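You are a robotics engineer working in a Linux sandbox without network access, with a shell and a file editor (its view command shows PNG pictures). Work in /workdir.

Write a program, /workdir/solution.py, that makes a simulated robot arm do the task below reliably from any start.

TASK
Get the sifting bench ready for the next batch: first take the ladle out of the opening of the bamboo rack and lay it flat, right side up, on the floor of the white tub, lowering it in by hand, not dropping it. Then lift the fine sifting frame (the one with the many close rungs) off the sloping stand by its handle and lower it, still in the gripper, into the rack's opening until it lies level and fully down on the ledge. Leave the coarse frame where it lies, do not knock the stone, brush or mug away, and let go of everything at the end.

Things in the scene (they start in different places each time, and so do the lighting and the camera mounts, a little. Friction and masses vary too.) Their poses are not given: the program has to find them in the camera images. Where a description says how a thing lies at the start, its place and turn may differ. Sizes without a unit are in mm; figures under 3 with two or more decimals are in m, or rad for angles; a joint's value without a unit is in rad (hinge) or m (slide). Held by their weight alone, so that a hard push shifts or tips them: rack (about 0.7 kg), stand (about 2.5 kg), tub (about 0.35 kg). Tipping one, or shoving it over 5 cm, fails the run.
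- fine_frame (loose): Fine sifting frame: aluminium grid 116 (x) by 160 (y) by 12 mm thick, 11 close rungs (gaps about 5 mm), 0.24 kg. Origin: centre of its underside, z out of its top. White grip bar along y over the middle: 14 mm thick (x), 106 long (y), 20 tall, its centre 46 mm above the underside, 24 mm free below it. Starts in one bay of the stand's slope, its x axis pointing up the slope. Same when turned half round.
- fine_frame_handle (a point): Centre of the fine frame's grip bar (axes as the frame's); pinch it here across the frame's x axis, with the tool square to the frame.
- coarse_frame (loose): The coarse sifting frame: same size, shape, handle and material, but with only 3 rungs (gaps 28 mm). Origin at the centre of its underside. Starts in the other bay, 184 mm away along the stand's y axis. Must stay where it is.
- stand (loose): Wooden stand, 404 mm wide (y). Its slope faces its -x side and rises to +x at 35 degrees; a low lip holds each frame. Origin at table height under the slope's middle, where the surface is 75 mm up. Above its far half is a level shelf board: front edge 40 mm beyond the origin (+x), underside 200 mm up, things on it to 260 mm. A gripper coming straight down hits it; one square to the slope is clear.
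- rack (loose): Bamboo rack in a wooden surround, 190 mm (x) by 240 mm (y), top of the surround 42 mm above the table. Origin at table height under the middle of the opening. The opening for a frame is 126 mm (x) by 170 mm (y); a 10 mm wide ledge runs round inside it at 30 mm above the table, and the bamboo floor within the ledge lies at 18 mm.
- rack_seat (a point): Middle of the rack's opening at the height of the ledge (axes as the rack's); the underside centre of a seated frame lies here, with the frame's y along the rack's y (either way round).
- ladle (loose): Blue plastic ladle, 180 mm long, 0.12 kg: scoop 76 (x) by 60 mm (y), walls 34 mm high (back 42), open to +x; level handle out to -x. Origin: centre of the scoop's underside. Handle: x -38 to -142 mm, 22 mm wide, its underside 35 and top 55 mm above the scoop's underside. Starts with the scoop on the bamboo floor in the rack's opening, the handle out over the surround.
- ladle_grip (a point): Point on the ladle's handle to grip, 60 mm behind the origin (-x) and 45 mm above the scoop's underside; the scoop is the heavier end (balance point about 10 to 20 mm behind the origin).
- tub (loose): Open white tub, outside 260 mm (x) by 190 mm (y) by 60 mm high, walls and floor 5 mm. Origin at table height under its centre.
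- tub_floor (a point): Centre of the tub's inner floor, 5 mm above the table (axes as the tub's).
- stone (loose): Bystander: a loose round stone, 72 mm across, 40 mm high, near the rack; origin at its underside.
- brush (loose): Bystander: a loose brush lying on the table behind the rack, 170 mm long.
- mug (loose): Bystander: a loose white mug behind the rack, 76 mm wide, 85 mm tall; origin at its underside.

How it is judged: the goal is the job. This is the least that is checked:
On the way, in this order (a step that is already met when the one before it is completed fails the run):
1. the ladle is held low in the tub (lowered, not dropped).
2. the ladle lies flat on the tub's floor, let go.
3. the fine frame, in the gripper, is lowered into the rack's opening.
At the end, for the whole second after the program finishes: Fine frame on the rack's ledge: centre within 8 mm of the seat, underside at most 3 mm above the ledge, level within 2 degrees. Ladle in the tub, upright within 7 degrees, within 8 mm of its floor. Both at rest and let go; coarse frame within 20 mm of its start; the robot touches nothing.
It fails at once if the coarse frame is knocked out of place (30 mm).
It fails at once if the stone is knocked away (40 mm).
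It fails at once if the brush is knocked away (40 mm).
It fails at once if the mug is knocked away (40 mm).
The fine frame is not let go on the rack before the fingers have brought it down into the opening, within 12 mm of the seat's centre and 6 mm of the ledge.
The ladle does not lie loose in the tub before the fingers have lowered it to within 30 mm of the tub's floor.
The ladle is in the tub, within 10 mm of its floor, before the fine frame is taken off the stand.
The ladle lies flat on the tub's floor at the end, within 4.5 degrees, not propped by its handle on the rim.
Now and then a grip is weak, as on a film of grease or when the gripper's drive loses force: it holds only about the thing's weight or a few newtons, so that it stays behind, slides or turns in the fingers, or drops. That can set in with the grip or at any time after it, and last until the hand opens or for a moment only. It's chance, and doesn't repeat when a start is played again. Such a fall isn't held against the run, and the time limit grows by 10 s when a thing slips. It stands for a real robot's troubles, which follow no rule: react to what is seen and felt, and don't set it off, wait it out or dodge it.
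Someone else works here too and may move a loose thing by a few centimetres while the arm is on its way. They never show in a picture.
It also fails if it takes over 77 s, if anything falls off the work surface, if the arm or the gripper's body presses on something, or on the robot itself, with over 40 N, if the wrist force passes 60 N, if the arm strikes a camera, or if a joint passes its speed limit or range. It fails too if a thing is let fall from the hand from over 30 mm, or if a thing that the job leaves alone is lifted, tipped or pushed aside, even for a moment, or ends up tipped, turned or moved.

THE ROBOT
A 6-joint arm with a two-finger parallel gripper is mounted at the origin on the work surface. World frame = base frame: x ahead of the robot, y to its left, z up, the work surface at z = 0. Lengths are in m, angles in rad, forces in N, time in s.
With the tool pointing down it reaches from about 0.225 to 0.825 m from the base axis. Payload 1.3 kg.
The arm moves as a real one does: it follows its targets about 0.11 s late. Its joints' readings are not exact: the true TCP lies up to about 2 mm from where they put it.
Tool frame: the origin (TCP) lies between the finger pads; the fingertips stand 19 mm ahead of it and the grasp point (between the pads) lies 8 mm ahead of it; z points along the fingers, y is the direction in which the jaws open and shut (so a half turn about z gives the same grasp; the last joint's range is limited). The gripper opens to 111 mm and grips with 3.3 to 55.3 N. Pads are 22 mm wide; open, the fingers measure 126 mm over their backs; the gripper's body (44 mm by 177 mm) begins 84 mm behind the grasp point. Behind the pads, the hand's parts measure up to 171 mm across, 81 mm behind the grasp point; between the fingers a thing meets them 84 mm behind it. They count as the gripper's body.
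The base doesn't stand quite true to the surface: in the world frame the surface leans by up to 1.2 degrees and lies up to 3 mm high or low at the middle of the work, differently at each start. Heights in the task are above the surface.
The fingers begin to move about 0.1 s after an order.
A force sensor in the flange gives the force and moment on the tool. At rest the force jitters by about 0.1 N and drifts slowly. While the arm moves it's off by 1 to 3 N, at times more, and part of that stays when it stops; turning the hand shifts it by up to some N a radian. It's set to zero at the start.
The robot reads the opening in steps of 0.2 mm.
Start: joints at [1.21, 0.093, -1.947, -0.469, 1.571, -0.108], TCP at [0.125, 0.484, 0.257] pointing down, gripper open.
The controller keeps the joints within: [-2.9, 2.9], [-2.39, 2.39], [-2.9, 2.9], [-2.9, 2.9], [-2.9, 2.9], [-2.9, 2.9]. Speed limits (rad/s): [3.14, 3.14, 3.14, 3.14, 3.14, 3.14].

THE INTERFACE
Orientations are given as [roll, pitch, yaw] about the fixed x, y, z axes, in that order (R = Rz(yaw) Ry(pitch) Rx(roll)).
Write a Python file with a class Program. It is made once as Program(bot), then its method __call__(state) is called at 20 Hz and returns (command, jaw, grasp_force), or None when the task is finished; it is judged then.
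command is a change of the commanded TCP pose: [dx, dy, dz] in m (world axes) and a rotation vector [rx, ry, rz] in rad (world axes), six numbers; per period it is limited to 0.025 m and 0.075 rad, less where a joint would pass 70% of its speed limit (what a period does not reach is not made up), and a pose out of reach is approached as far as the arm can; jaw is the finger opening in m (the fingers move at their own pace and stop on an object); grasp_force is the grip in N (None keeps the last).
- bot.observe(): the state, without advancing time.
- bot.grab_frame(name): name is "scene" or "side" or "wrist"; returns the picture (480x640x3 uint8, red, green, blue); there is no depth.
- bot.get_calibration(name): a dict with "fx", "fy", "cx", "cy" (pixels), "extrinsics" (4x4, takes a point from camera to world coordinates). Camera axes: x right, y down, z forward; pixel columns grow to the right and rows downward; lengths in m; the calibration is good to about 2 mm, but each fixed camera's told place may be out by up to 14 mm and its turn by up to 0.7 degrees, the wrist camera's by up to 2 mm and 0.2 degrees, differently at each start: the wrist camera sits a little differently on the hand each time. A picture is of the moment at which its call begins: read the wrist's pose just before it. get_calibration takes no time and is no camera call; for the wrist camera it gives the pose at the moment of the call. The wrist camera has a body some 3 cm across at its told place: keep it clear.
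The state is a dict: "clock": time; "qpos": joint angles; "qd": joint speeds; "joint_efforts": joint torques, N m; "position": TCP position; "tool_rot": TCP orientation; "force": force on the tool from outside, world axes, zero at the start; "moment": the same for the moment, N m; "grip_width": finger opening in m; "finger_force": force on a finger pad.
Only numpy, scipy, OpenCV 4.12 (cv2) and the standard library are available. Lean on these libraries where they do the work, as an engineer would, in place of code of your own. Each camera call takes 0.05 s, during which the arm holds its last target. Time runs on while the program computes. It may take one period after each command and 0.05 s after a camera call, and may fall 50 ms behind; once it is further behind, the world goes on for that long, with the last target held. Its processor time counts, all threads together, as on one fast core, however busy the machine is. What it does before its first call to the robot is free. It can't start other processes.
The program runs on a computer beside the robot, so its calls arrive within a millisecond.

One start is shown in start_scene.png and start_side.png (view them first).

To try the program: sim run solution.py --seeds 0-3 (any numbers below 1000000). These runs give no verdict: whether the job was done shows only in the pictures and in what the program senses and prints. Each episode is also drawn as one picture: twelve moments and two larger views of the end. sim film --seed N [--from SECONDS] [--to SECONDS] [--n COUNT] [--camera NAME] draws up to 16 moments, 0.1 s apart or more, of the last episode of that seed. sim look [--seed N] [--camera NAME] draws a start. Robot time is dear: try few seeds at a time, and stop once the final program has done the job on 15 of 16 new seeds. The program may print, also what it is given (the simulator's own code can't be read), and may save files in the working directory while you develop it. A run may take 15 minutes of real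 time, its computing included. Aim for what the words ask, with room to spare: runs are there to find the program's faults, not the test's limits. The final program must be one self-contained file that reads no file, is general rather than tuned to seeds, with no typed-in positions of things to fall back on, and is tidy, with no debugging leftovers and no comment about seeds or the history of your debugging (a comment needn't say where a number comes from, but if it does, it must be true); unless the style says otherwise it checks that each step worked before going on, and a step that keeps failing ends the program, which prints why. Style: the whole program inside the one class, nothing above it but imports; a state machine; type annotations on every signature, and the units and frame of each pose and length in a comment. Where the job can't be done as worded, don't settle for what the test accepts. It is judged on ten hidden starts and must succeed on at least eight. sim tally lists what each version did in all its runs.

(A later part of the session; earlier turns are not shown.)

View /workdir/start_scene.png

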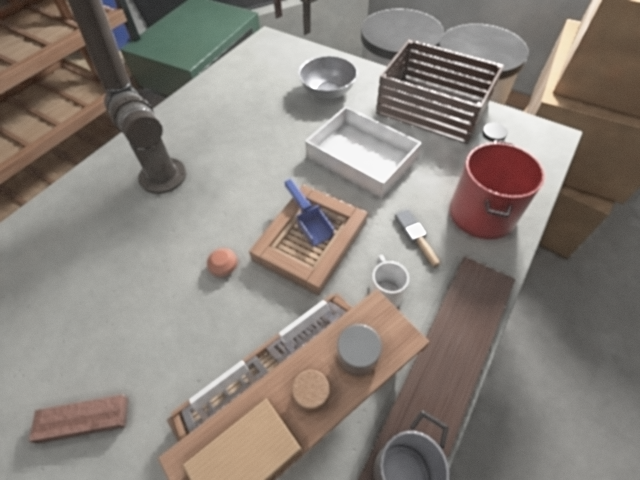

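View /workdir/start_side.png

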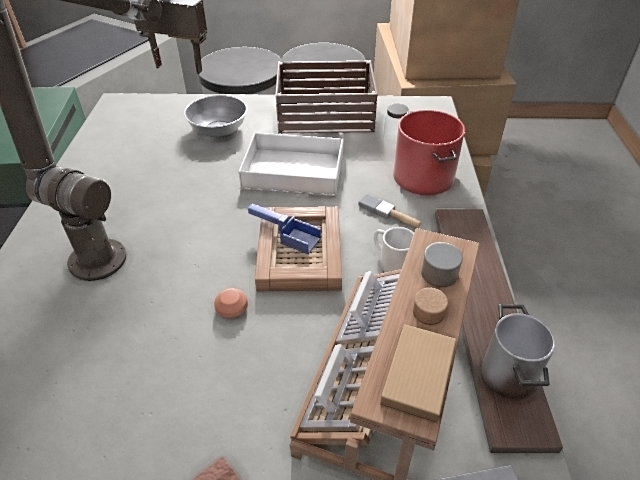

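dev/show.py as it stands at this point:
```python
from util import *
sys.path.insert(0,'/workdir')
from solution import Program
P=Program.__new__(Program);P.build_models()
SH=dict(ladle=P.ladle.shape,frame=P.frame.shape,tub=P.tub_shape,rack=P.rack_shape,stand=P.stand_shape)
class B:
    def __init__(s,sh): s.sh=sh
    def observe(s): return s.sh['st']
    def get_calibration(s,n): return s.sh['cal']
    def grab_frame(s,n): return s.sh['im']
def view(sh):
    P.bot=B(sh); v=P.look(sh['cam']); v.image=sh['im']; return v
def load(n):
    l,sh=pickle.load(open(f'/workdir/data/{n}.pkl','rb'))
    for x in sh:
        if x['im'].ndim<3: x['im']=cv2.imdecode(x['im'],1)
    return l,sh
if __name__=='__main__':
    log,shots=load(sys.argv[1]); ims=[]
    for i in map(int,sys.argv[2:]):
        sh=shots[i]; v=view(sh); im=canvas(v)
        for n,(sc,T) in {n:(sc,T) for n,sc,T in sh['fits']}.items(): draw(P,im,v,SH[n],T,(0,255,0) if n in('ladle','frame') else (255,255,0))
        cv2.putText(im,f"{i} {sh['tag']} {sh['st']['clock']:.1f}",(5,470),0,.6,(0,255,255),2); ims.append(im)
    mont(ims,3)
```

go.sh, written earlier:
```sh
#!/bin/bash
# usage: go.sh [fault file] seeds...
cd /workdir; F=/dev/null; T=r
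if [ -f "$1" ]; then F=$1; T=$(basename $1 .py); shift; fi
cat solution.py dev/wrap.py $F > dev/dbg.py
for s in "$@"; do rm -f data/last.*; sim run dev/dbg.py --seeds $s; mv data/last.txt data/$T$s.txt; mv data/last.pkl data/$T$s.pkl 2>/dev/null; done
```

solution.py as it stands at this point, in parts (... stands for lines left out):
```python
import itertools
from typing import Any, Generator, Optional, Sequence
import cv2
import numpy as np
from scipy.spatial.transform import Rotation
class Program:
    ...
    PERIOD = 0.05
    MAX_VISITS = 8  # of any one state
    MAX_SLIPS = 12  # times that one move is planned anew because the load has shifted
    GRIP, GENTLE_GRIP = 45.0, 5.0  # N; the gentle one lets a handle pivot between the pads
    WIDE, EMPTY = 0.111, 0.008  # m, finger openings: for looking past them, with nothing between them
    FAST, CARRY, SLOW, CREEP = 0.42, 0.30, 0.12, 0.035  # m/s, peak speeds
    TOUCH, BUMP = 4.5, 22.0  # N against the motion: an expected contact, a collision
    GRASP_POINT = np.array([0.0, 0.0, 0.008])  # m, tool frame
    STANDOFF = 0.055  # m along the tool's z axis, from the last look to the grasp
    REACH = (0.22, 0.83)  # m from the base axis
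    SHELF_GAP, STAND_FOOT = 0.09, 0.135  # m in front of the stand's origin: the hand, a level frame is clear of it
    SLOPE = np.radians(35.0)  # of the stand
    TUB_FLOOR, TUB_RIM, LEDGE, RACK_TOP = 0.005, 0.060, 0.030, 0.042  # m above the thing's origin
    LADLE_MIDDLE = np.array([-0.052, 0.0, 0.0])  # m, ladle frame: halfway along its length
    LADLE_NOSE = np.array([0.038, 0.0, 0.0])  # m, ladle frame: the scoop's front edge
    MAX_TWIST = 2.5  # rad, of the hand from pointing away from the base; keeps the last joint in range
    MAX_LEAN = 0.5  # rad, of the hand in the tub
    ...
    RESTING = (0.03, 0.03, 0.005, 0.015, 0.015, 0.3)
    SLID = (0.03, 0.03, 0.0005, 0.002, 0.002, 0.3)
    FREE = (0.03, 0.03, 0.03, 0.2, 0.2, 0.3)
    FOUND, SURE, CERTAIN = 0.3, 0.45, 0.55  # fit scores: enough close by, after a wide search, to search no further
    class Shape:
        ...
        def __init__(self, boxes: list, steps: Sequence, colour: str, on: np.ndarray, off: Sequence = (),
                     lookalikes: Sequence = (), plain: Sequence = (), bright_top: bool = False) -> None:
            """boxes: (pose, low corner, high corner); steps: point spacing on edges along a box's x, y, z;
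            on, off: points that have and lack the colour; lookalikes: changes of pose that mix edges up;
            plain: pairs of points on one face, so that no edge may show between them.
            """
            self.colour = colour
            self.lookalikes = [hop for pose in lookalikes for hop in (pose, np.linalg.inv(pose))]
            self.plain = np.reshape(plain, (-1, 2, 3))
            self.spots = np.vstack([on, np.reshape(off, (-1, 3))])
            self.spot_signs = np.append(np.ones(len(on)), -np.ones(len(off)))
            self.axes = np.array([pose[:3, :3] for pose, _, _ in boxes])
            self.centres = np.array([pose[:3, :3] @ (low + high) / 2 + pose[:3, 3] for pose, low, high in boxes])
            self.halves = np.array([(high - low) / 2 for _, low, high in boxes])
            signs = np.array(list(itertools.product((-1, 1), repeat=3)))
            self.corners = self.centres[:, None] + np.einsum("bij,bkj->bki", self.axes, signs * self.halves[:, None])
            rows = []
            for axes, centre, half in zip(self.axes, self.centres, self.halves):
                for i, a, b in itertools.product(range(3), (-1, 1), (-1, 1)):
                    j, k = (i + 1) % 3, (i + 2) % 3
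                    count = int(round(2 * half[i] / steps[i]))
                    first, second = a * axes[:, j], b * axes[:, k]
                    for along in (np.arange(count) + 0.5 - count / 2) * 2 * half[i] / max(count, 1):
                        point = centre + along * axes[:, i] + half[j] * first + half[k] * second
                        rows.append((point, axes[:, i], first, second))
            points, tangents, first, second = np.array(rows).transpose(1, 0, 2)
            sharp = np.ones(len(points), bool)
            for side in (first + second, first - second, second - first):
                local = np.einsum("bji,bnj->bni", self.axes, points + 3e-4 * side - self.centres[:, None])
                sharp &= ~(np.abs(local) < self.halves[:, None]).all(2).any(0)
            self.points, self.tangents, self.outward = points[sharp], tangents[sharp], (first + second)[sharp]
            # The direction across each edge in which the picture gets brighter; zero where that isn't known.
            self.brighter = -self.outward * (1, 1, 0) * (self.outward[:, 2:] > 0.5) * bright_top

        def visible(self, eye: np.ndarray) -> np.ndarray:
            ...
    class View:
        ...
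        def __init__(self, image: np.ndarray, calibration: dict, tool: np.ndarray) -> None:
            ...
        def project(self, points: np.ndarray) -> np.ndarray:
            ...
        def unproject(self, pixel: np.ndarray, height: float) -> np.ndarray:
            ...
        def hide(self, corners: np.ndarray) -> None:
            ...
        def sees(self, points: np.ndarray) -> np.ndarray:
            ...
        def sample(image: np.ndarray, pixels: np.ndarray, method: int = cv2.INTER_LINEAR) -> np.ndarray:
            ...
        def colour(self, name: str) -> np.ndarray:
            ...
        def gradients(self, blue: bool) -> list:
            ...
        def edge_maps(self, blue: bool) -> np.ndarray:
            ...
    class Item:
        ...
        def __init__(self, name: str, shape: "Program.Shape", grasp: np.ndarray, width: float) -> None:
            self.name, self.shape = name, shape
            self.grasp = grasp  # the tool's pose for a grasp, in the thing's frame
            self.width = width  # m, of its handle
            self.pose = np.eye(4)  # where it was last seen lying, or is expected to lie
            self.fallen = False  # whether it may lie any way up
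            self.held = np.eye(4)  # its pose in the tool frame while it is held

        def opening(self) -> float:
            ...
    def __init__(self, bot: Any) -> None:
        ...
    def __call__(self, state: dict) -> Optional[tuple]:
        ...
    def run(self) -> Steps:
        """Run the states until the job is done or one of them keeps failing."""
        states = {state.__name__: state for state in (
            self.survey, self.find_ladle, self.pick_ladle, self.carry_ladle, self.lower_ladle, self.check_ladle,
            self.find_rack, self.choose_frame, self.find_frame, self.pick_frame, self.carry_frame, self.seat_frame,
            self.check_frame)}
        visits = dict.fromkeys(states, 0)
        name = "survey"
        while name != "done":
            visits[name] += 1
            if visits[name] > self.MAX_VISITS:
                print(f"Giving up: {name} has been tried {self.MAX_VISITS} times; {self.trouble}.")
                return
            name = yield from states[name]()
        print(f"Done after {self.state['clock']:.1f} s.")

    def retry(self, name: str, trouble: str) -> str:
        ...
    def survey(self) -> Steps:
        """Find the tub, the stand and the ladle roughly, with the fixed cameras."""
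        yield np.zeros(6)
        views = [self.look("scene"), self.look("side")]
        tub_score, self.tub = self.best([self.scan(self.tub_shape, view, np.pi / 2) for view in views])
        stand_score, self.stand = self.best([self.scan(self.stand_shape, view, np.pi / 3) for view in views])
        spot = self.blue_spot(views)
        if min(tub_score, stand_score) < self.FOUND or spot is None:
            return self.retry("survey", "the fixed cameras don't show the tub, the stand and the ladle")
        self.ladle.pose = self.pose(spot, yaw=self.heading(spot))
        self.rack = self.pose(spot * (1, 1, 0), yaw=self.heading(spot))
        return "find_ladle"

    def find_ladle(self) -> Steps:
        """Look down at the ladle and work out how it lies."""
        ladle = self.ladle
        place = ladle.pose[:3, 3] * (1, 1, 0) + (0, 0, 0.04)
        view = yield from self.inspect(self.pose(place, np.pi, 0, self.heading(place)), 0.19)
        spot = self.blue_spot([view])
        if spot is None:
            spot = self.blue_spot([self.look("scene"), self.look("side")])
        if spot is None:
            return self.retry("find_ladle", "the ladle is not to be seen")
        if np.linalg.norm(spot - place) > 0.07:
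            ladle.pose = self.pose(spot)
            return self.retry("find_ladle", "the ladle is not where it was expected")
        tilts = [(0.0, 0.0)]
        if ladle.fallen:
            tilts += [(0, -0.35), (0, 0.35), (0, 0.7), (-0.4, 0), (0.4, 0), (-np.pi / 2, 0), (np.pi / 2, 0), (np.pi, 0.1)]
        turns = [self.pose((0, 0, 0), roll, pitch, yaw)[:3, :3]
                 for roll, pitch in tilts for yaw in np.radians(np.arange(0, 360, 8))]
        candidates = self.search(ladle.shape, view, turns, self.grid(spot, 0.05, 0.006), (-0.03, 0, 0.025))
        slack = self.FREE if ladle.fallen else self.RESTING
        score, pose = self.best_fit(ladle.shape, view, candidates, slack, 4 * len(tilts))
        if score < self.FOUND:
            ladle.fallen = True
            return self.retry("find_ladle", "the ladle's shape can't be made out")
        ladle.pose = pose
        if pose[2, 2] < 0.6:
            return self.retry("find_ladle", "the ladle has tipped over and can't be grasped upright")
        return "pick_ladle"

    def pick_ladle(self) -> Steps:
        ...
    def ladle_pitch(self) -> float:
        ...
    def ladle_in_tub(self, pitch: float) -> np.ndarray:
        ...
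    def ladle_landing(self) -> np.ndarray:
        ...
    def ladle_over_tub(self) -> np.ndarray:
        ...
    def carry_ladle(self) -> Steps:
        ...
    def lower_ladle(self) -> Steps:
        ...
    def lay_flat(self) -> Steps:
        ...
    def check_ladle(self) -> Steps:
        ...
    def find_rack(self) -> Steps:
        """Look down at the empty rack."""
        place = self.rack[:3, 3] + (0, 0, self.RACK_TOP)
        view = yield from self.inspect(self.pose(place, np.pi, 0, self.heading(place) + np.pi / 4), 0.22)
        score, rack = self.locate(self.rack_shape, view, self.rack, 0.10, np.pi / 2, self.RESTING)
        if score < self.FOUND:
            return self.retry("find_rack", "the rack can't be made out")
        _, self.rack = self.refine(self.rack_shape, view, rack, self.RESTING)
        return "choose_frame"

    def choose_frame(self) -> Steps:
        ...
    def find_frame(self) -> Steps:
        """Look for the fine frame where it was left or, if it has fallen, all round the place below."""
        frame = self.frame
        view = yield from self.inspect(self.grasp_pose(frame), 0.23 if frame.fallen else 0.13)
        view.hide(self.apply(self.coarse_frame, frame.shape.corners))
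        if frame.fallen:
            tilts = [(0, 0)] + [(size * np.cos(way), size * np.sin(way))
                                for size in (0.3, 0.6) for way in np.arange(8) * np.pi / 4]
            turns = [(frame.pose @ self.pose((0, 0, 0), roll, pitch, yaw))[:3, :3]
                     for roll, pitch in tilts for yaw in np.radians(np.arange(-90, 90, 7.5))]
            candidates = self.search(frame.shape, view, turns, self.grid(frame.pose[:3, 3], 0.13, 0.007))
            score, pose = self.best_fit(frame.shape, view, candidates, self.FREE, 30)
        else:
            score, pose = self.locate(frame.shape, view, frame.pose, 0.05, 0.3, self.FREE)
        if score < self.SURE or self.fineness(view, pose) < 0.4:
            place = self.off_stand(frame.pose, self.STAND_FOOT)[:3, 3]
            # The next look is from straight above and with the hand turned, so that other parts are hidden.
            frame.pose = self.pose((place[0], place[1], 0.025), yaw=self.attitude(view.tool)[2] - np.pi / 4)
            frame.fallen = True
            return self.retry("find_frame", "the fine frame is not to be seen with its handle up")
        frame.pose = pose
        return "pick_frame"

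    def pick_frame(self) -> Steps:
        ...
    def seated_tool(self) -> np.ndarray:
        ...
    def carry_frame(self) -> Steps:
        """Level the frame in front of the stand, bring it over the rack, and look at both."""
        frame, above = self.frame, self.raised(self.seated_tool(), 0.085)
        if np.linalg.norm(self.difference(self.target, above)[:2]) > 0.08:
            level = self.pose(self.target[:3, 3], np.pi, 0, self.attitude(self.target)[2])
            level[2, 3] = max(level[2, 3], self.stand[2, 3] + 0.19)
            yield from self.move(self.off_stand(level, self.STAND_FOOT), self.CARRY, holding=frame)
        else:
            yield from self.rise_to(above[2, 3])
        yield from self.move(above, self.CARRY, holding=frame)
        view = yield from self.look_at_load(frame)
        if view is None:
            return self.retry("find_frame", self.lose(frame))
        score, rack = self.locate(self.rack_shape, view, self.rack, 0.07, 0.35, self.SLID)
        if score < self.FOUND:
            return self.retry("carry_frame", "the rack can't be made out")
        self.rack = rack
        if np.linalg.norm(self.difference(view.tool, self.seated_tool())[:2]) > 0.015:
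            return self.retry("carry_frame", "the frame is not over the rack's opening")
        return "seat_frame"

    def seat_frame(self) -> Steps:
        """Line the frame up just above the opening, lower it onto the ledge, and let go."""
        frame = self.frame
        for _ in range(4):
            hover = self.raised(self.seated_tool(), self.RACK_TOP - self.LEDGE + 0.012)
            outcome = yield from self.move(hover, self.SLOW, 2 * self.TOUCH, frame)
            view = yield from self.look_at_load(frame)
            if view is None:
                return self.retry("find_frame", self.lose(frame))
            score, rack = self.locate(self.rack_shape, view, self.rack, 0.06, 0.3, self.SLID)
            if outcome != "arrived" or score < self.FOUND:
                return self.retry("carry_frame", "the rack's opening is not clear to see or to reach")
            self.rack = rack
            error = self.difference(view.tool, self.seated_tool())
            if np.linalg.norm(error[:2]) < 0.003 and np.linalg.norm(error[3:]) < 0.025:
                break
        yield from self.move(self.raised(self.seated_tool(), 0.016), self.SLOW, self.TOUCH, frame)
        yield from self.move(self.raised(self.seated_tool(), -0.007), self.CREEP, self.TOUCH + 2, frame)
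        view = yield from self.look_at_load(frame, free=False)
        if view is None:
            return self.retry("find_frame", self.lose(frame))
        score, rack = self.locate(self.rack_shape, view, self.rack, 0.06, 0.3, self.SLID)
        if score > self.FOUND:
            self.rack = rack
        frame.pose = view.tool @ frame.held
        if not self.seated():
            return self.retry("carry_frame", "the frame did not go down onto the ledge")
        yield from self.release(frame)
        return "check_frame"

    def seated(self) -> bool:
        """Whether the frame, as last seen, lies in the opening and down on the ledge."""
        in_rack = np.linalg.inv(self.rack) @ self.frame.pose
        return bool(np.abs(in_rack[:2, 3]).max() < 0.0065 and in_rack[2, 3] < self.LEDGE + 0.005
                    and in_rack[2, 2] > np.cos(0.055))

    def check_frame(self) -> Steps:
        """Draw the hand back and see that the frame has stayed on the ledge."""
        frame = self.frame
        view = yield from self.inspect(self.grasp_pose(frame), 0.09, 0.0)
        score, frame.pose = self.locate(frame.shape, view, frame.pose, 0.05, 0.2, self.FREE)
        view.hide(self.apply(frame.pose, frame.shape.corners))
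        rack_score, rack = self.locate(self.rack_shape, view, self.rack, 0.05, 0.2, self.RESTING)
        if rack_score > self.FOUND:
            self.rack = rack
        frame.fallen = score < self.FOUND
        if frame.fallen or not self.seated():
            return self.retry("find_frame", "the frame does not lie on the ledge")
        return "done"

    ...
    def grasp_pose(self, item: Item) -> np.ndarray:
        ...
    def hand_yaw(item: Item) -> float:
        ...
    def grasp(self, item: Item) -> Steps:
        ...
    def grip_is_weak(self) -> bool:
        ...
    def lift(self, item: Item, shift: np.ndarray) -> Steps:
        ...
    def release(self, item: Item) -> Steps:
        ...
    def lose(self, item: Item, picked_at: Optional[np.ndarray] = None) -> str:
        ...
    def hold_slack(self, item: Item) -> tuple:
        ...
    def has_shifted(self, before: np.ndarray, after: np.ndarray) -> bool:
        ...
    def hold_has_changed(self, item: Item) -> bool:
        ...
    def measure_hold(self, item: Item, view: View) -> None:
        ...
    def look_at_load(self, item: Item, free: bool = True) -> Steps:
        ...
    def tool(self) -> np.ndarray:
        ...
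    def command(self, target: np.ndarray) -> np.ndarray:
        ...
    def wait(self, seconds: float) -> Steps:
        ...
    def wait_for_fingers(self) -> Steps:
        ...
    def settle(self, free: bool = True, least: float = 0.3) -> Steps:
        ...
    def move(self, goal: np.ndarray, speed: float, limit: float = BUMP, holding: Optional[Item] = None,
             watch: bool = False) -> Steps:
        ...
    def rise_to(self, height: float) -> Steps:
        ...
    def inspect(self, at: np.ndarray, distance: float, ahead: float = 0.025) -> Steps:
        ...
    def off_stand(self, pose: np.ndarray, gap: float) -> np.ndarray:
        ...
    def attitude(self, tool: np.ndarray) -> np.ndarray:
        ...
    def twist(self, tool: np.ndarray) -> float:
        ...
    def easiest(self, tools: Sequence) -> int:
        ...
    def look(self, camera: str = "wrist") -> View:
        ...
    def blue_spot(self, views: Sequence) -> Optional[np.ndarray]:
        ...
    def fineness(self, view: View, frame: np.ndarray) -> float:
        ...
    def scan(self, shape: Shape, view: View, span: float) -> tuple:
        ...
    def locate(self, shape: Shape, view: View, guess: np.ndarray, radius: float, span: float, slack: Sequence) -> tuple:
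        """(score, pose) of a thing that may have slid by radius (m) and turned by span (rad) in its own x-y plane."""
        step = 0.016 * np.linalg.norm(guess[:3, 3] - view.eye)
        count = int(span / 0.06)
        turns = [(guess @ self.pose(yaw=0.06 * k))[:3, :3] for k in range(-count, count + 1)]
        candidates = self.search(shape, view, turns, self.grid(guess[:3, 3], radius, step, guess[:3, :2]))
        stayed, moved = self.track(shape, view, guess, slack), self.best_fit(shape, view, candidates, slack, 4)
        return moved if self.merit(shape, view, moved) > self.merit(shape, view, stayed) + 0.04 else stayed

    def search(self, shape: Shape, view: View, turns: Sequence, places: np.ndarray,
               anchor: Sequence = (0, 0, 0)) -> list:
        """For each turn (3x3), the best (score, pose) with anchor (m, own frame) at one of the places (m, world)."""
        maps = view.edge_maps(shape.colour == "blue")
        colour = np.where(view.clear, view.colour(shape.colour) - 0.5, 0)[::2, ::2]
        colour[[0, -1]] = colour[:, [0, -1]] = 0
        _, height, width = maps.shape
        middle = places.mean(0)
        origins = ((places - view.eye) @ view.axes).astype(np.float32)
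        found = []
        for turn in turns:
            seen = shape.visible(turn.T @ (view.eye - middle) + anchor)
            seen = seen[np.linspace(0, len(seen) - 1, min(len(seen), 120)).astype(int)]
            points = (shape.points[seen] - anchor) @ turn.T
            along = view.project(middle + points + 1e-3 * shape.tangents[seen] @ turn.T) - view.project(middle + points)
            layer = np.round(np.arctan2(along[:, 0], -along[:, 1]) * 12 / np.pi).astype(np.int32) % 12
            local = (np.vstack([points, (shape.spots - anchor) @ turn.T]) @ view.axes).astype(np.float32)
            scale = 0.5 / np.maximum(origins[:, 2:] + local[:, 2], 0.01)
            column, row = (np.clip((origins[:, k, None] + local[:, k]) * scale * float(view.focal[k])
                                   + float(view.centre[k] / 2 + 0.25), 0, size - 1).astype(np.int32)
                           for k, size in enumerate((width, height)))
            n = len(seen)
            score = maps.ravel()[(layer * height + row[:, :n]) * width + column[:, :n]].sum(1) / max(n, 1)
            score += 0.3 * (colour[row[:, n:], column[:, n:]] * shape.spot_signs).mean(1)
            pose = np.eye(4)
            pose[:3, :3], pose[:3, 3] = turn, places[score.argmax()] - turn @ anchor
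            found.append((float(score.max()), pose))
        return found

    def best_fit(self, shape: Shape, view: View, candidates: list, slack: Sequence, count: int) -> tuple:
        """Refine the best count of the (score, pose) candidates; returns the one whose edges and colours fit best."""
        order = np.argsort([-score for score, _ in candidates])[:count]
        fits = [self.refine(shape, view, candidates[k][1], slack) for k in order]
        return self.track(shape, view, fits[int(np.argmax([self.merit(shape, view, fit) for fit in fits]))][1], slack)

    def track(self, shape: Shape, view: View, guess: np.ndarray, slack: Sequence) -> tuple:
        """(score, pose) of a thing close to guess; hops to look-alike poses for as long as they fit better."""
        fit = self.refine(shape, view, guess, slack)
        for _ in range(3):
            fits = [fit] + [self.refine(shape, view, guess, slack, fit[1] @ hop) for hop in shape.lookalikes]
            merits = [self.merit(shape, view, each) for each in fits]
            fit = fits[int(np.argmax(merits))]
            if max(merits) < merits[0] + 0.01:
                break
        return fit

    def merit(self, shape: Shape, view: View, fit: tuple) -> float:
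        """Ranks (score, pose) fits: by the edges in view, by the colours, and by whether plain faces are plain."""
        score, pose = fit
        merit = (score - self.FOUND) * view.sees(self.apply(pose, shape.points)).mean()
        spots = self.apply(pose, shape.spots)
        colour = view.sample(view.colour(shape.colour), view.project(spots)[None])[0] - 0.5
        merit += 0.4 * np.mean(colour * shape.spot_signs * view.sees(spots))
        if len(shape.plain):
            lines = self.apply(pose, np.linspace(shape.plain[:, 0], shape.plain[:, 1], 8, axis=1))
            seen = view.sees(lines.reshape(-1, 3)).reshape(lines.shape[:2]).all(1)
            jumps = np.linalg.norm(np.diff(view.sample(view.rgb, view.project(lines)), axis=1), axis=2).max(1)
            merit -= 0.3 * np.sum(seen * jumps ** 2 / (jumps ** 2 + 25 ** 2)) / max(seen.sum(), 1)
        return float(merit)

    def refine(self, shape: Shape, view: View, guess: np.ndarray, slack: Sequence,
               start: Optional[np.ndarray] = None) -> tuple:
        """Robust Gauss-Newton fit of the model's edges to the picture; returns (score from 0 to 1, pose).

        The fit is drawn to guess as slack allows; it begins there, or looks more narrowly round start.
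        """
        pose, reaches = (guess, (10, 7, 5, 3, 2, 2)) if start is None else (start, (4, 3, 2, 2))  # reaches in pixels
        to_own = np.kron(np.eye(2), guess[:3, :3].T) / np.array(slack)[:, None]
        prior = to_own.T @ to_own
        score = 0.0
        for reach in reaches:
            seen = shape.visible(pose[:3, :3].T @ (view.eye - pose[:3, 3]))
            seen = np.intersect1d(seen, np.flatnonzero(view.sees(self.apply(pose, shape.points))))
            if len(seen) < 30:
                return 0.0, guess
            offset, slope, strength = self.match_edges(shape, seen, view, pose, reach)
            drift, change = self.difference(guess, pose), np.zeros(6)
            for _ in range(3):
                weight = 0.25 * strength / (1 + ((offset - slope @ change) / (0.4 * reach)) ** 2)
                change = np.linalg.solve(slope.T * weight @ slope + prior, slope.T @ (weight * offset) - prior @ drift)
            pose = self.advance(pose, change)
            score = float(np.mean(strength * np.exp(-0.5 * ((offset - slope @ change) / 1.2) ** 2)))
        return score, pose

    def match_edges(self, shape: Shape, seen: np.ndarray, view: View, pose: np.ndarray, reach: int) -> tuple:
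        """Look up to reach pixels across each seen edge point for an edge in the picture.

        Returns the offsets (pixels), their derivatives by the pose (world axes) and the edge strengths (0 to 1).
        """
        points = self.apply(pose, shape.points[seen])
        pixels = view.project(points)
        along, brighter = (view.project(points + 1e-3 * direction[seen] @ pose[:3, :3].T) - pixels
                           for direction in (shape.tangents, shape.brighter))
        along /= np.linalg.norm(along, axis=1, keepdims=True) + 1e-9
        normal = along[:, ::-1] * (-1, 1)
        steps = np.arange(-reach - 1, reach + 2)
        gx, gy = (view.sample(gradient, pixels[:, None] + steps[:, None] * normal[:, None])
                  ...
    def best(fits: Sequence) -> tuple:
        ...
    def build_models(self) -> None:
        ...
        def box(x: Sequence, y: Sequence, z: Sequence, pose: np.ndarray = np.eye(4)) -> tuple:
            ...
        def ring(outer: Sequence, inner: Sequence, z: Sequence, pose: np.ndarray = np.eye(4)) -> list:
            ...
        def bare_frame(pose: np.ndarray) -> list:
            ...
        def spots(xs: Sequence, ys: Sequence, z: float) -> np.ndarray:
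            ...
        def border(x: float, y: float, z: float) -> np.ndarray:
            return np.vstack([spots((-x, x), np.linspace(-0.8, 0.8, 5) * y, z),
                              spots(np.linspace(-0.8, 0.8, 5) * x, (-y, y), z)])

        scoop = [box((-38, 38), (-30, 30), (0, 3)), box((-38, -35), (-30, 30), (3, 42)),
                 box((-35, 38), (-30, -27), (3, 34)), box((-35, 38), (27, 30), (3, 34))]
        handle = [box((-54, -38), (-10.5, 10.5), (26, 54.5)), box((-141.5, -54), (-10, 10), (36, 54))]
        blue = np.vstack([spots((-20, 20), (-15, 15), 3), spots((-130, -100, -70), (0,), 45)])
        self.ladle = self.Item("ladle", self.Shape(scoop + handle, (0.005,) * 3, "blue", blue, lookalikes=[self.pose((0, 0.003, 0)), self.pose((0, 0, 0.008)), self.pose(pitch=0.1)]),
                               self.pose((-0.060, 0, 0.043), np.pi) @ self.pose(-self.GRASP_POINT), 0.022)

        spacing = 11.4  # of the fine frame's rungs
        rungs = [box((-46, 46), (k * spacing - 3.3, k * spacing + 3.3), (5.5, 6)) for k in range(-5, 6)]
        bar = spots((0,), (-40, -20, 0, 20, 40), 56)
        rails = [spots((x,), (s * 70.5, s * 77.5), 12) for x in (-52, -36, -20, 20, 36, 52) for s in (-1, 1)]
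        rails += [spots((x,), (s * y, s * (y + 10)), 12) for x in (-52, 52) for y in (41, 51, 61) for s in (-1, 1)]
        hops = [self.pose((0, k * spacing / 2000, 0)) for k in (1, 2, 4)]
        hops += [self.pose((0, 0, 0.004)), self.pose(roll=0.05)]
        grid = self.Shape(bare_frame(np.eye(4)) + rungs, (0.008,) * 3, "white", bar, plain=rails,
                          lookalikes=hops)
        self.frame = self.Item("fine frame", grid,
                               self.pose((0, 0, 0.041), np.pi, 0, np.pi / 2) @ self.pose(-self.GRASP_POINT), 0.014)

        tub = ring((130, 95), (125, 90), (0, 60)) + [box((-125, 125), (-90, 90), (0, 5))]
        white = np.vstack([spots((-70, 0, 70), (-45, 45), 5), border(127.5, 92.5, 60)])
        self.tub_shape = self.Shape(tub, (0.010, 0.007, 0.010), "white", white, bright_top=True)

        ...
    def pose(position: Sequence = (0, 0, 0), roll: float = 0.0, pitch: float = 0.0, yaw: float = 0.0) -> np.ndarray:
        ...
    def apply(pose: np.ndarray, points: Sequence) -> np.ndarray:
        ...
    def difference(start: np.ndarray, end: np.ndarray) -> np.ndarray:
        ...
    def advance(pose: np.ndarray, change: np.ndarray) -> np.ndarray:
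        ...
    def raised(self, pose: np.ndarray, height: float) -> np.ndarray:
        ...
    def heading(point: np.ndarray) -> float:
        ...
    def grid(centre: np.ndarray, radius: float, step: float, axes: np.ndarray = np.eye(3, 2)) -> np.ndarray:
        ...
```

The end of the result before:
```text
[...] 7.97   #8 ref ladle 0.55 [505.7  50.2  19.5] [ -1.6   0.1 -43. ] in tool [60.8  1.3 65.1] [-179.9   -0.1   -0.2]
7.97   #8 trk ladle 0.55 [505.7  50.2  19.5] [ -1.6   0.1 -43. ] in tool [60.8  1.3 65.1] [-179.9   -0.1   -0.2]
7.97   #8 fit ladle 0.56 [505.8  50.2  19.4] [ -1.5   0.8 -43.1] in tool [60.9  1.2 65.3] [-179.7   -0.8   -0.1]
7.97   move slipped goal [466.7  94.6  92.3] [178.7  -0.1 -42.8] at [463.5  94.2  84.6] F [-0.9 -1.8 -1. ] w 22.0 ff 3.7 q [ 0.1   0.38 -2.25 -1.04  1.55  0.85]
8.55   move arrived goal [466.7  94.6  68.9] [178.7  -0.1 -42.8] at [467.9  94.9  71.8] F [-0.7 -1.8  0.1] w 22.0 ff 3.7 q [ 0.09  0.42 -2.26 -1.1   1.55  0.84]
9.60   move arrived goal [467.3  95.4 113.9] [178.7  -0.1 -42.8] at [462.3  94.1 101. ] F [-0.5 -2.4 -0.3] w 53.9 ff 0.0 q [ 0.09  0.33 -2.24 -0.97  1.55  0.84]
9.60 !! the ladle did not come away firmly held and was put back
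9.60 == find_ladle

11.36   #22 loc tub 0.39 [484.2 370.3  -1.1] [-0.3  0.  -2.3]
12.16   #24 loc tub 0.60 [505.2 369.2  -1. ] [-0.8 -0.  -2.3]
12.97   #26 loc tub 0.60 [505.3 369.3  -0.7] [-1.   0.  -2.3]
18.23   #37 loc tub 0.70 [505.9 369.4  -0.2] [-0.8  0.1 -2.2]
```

```bash
cd /workdir; python3 dev/show.py r23 22 24 26; mv m.png a.png; python3 dev/show.py r22 39 44 45; mv m.png b.png;  python3 dev/show.py r25 48 49 67; python3 -c "
import cv2,numpy as np
cv2.imwrite('m.png',np.vstack([cv2.imread(f) for f in ('a.png','b.png','m.png')]))"
```

View /workdir/m.png

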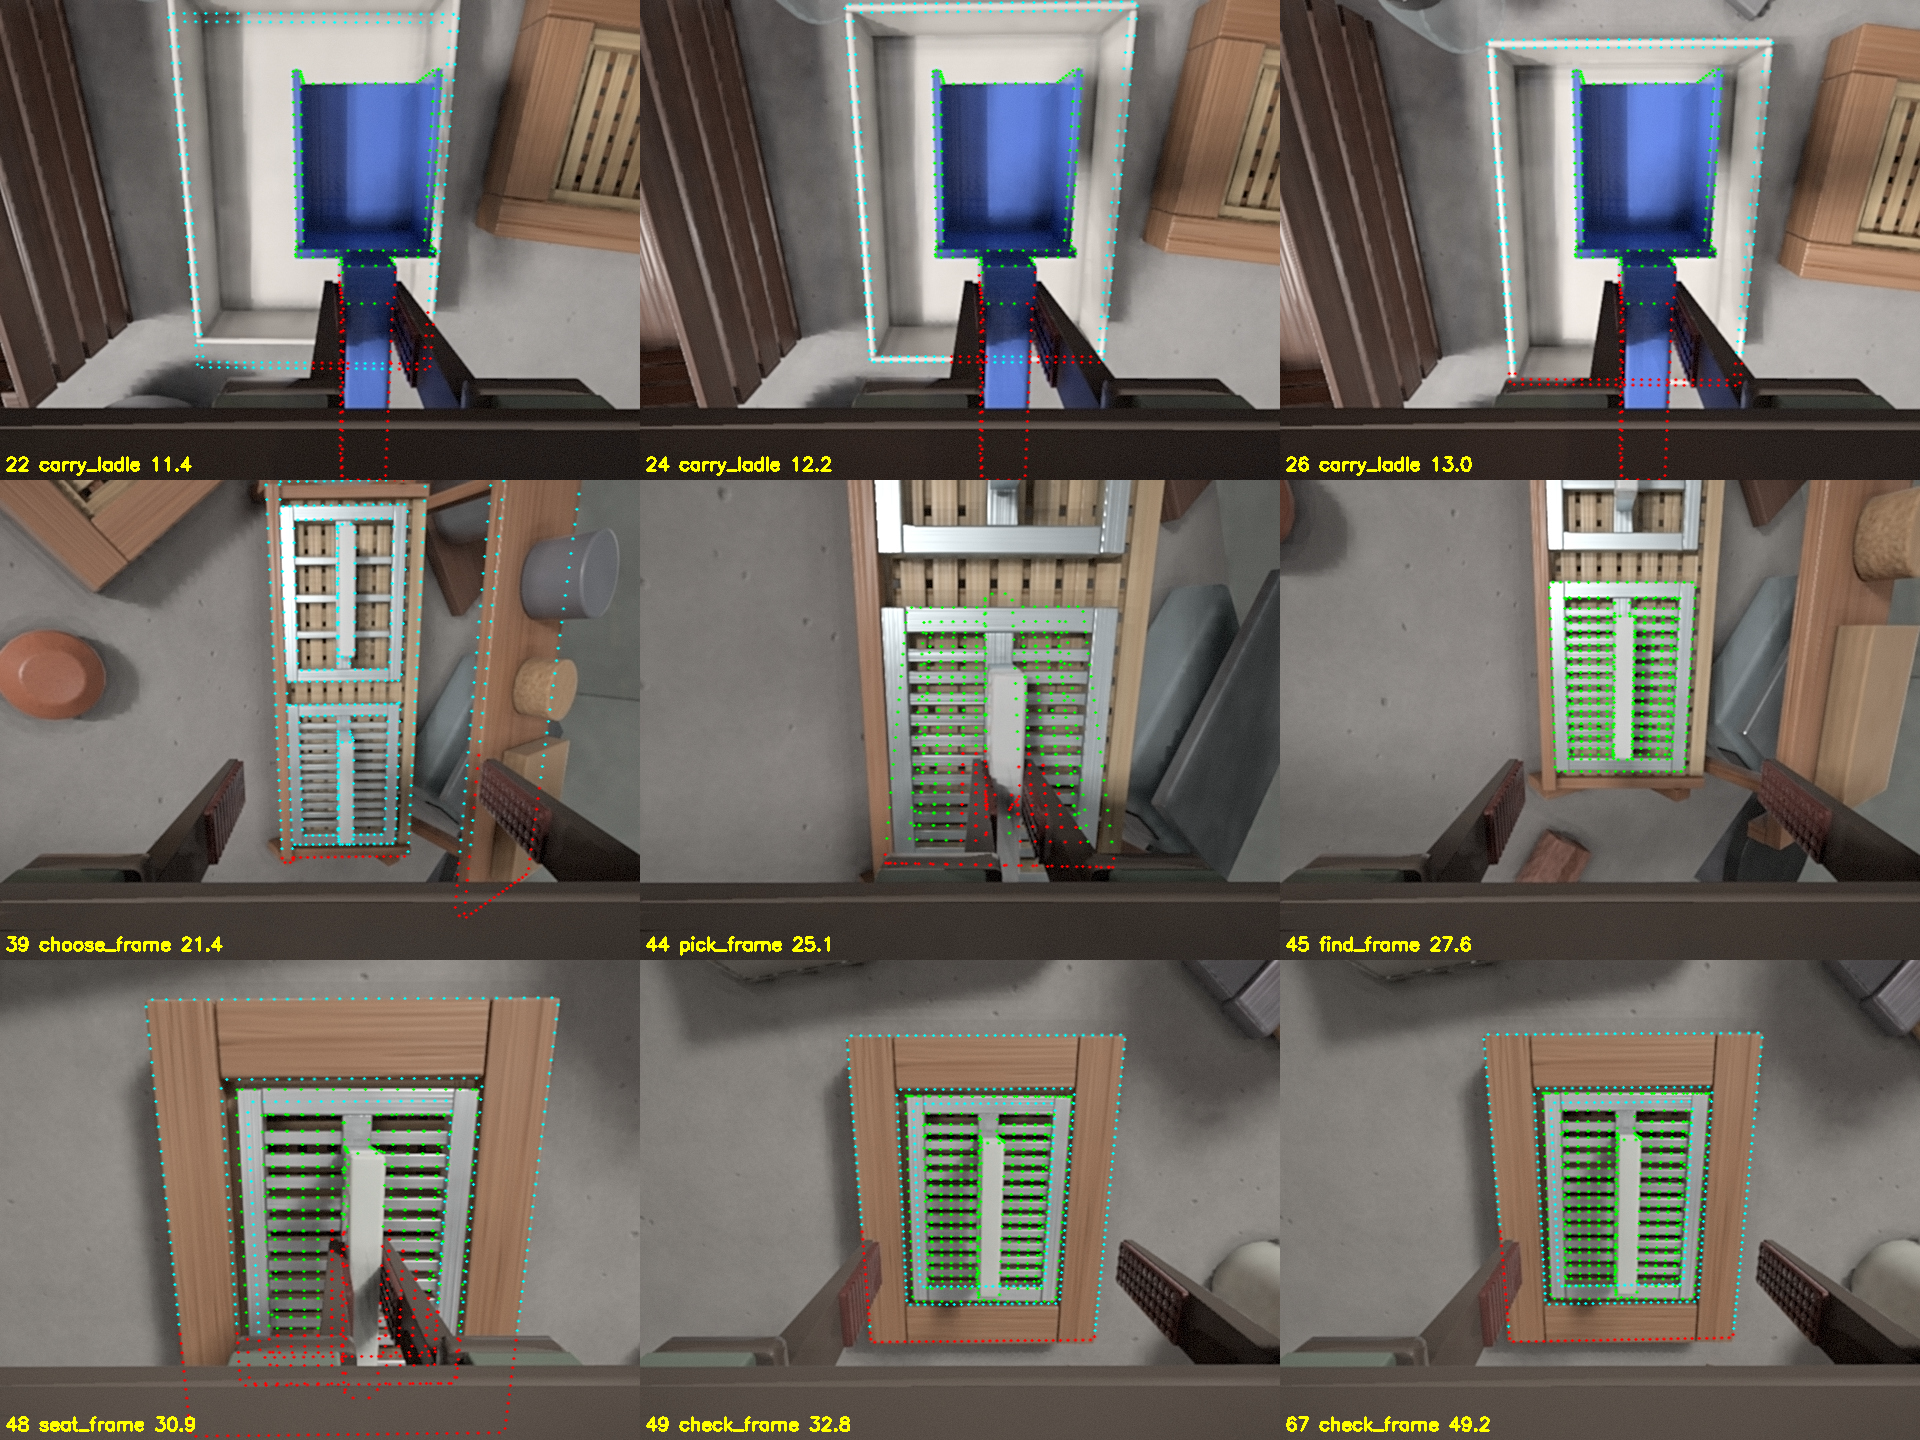

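```bash
cd /workdir; python3 - <<'E'
s=open('solution.py').read()
def rep(a,b,n=1):
    global s
    assert s.count(a)>=1,a
    s=s.replace(a,b)
def between(a,b,new):
    global s
    i=s.index(a); j=s.index(b,i); s=s[:i]+new+s[j:]
rep('''            self.colour = colour
''','''            self.colour = colour
            self.rough = self  # the model used for the coarse search
''')
rep('''        """For each turn (3x3), the best (score, pose) with anchor (m, own frame) at one of the places (m, world)."""
''','''        """For each turn (3x3), the best few (score, pose) with anchor (m, own frame) at the places (m, world)."""
        shape = shape.rough
''')
between("            pose = np.eye(4)\n            pose[:3, :3], pose[:3, 3] = turn","    def track(",'''            for _ in range(3):
                place = places[score.argmax()]
                pose = np.eye(4)
                pose[:3, :3], pose[:3, 3] = turn, place - turn @ anchor
                found.append((float(score.max()), pose))
                score[np.abs(places - place).max(1) < 0.012] = -1
        return found

    def best_fit(self, shape: Shape, view: View, candidates: list, slack: Sequence, count: int) -> tuple:
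        """Refine the best count of the (score, pose) candidates that differ; returns the one that fits best."""
        chosen: list = []
        for k in np.argsort([-score for score, _ in candidates]):
            pose = candidates[k][1]
            if all(np.abs(pose - other)[:3, 3].max() > 0.008 or np.abs(pose - other).max() > 0.08 for other in chosen):
                chosen.append(pose)
            if len(chosen) == count:
                break
        fits = [self.refine(shape, view, pose, slack) for pose in chosen]
        return self.track(shape, view, fits[int(np.argmax([self.merit(shape, view, fit) for fit in fits]))][1], slack)

''')
rep("self.best_fit(shape, view, candidates, slack, 4)","self.best_fit(shape, view, candidates, slack, 8)")
rep("slack, 4 * len(tilts))","slack, 30 if ladle.fallen else 6)")
rep("        self.frame = self.Item(","        grid.rough = self.Shape(bare_frame(np.eye(4)), (0.004, 0.008, 0.012), \"white\", bar)\n        self.frame = self.Item(")
between("        return bool(np.abs(in_rack[:2, 3]).max()","    def check_frame(",'''        corners = self.apply(in_rack, list(itertools.product((-0.058, 0.058), (-0.080, 0.080), [0.0])))  # m, underside
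        return bool(np.abs(in_rack[:2, 3]).max() < 0.0065 and in_rack[2, 3] < self.LEDGE + 0.007
                    and corners[:, 2].max() < self.RACK_TOP - 0.001)

''')
rep("self.locate(self.rack_shape, view, self.rack, 0.05, 0.2, self.RESTING)","self.locate(self.rack_shape, view, self.rack, 0.05, 0.2, self.SLID)")
rep('''        _, self.rack = self.refine(self.rack_shape, view, rack, self.RESTING)
''','''        self.rack = rack
''')
rep("self.fineness(view, pose) < 0.4:","self.fineness(view, pose) < 0.55:")
rep("self.CREEP, self.TOUCH + 2, frame)","self.CREEP, self.TOUCH + 1, frame)")
open('solution.py','w').write(s)
E
sed -i 's/shots\[:48\]/shots[:60]/' dev/b1.py
export OMP_NUM_THREADS=1; A="r0 r1 r2 r3 r4 r5 r6 r20 r21 r22 r23 r24 r25 r26 r27"; python3 dev/b1.py frame $A >o1 & python3 dev/b1.py ladle $A >o2 & python3 dev/b1.py rack $A >o3 &  python3 dev/b1.py tub $A >o4; wait; for o in o1 o2 o3 o4; do wc -l $o; grep '<<' $o; done; grep 'r23 22' o4
```

```text
109 o1
r1 45 carry_frame med [ 0.61 -0.01  0.    0.01 -0.01  0.02 -0.01] range [ 0.1  0.3 12.3  2.1  7.   2.3  0.1] 0.18 <<<<
r2 38 check_frame med [ 0.74 -0.29  0.09  2.12  1.77  0.28 -0.08] range [ 0.1  0.1 15.9  0.8  0.5  0.1  0.1] 0.286 <<<<
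r5 33 carry_frame med [ 0.64 -0.02 -0.64  2.45 -1.17 -0.17  0.04] range [ 0.1  0.8 34.5  0.6  0.8  1.5  0.3] 0.209 <<<<
r6 34 pick_frame med [ 0.74 -0.4  -0.32  3.25  0.07  0.19 -0.04] range [ 0.2  0.  34.3  0.5  0.7  0.2  0. ] 0.296 <<<<
r22 42 pick_frame med [ 0.63  0.06  0.04  0.1   0.13 -0.13  0.03] range [ 0.2  1.1 57.3  1.6  1.7  0.4  0.1] 0.228 <<<<
r22 47 pick_frame med [ 0.64  0.02 -0.01 -0.03 -0.05  0.03  0.  ] range [ 0.2  0.1 45.6  0.4  0.1  0.1  0.2] 0.263 <<<<
r22 48 pick_frame med [ 0.47 -0.02 51.16 -0.23 -0.16 -0.18  0.07] range [ 0.2  0.6 57.4  3.8  3.2  0.8  0.3] 0.232 <<<<
r22 54 pick_frame med [ 0.62  0.07 -0.03 -0.08 -0.25 -0.23  0.03] range [ 0.2  0.4 44.   7.1  6.2  1.7  0.3] 0.185 <<<<
198 o2
82 o3
r3 52 seat_frame med [ 0.62 -0.03 -0.02  0.11  0.01 -0.05 -0.02] range [0.1 0.1 7.7 0.  0.  0.  0.1] 0.06 <<<<
r5 35 seat_frame med [ 0.59 -0.08 -0.03  0.21  0.06 -0.03  0.04] range [ 0.   0.1 12.5  0.2  0.   0.   0.1] 0.072 <<<<
r27 49 carry_frame med [0.63 0.1  0.03 0.19 0.02 0.   0.  ] range [0.1 3.6 0.  0.2 0.  0.  0.1] 0.053 <<<<
45 o4
r6 22 lower_ladle med [  0.52 -35.77   0.08   0.14   0.17   0.37  -0.1 ] range [ 0.  40.7  0.1  0.2  0.2  0.1  0. ] 0.054 <<<<
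r23 22 carry_ladle med [ 0.7  21.33 -0.11 -0.02 -0.25 -0.18 -0.02] range [0. 0. 0. 0. 0. 0. 0.] 0.048
```

```bash
cd /workdir; python3 - <<'E'
s=open('solution.py').read()
def rep(a,b,n=1):
    global s
    assert s.count(a)>=1,a
    s=s.replace(a,b)
rep('''            jumps = np.linalg.norm(np.diff(view.sample(view.rgb, view.project(lines)), axis=1), axis=2).max(1)
            merit -= 0.3 * np.sum(seen * jumps ** 2 / (jumps ** 2 + 25 ** 2)) / max(seen.sum(), 1)
''','''            pixels = view.project(lines)
            jumps = np.linalg.norm(np.diff(view.sample(view.rgb, pixels), axis=1), axis=2).max(1)  # grey levels
            blemish = jumps ** 2 / (jumps ** 2 + 25 ** 2) + view.sample(view.colour("wood"), pixels).mean(1)
            merit -= 0.3 * np.sum(seen * blemish) / max(seen.sum(), 1)
''')
rep("plain: pairs of points on one face, so that no edge may show between them.","plain: pairs of points on one metal face, so that neither an edge nor wood may show between them.")
open('solution.py','w').write(s)
E
export OMP_NUM_THREADS=1; python3 dev/b1.py frame r0 r1 r2 r3 >o1 & python3 dev/b1.py frame r4 r5 r6 r20 >o2 & python3 dev/b1.py frame r21 r22 r23 >o3 &  python3 dev/b1.py frame r24 r25 r26 r27 >o4; wait; cat o? | wc -l; cat o? | grep '<<'
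cat > dev/fd.py <<'E'

# dev only: drop the frame during its lift or carry
Dbg=Program
class Program(Dbg):
    def fault(s,r):
        if not hasattr(s,'tt'):
            if s.cur=='find_ladle':
                s.tt=TT; s.on=None
            return r
        if s.cur=='pick_frame' and s.on is None and r[1]==0: s.on=s.state['clock']
        if s.on and s.tt<s.state['clock']-s.on<s.tt+.3: return r[0],.016,3.3
        return r
E
for p in "30 1.5" "31 2.2" "32 4.6"; do set -- $p; (cat dev/fd.py; echo "TT=$2") > dev/fe.py; dev/go.sh dev/fe.py $1 | grep -v -e '^1 run' -e printed; done
```

```text
109
seed 30: ran (35.88 s, 2.73 s of it while the program computed)
  peaks (forces smoothed over 0.04 s; joint_speed as a share of its limit): {'wrist_N': 8.26, 'joint_speed': 0.66}
    Done after 34.2 s.
seed 30 drawn, picture: /workdir/pics/film_50_30.png
seed 31: ran (35.51 s, 2.61 s of it while the program computed)
  peaks (forces smoothed over 0.04 s; joint_speed as a share of its limit): {'wrist_N': 7.62, 'joint_speed': 0.63}; upsets: ['tub was moved 18 mm at 10.3 s']
    11.6 s: the ladle is not over the middle of the tub; going on with carry_ladle.
    Done after 33.8 s.
seed 31 drawn, picture: /workdir/pics/film_51_31.png
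seed 32: ran (43.29 s, 4.14 s of it while the program computed)
  peaks (forces smoothed over 0.04 s; joint_speed as a share of its limit): {'wrist_N': 9.24, 'joint_speed': 0.65}
    28.3 s: the fine frame has slipped out of the fingers; going on with find_frame.
    Done after 41.4 s.
seed 32 drawn, picture: /workdir/pics/film_52_32.png
```

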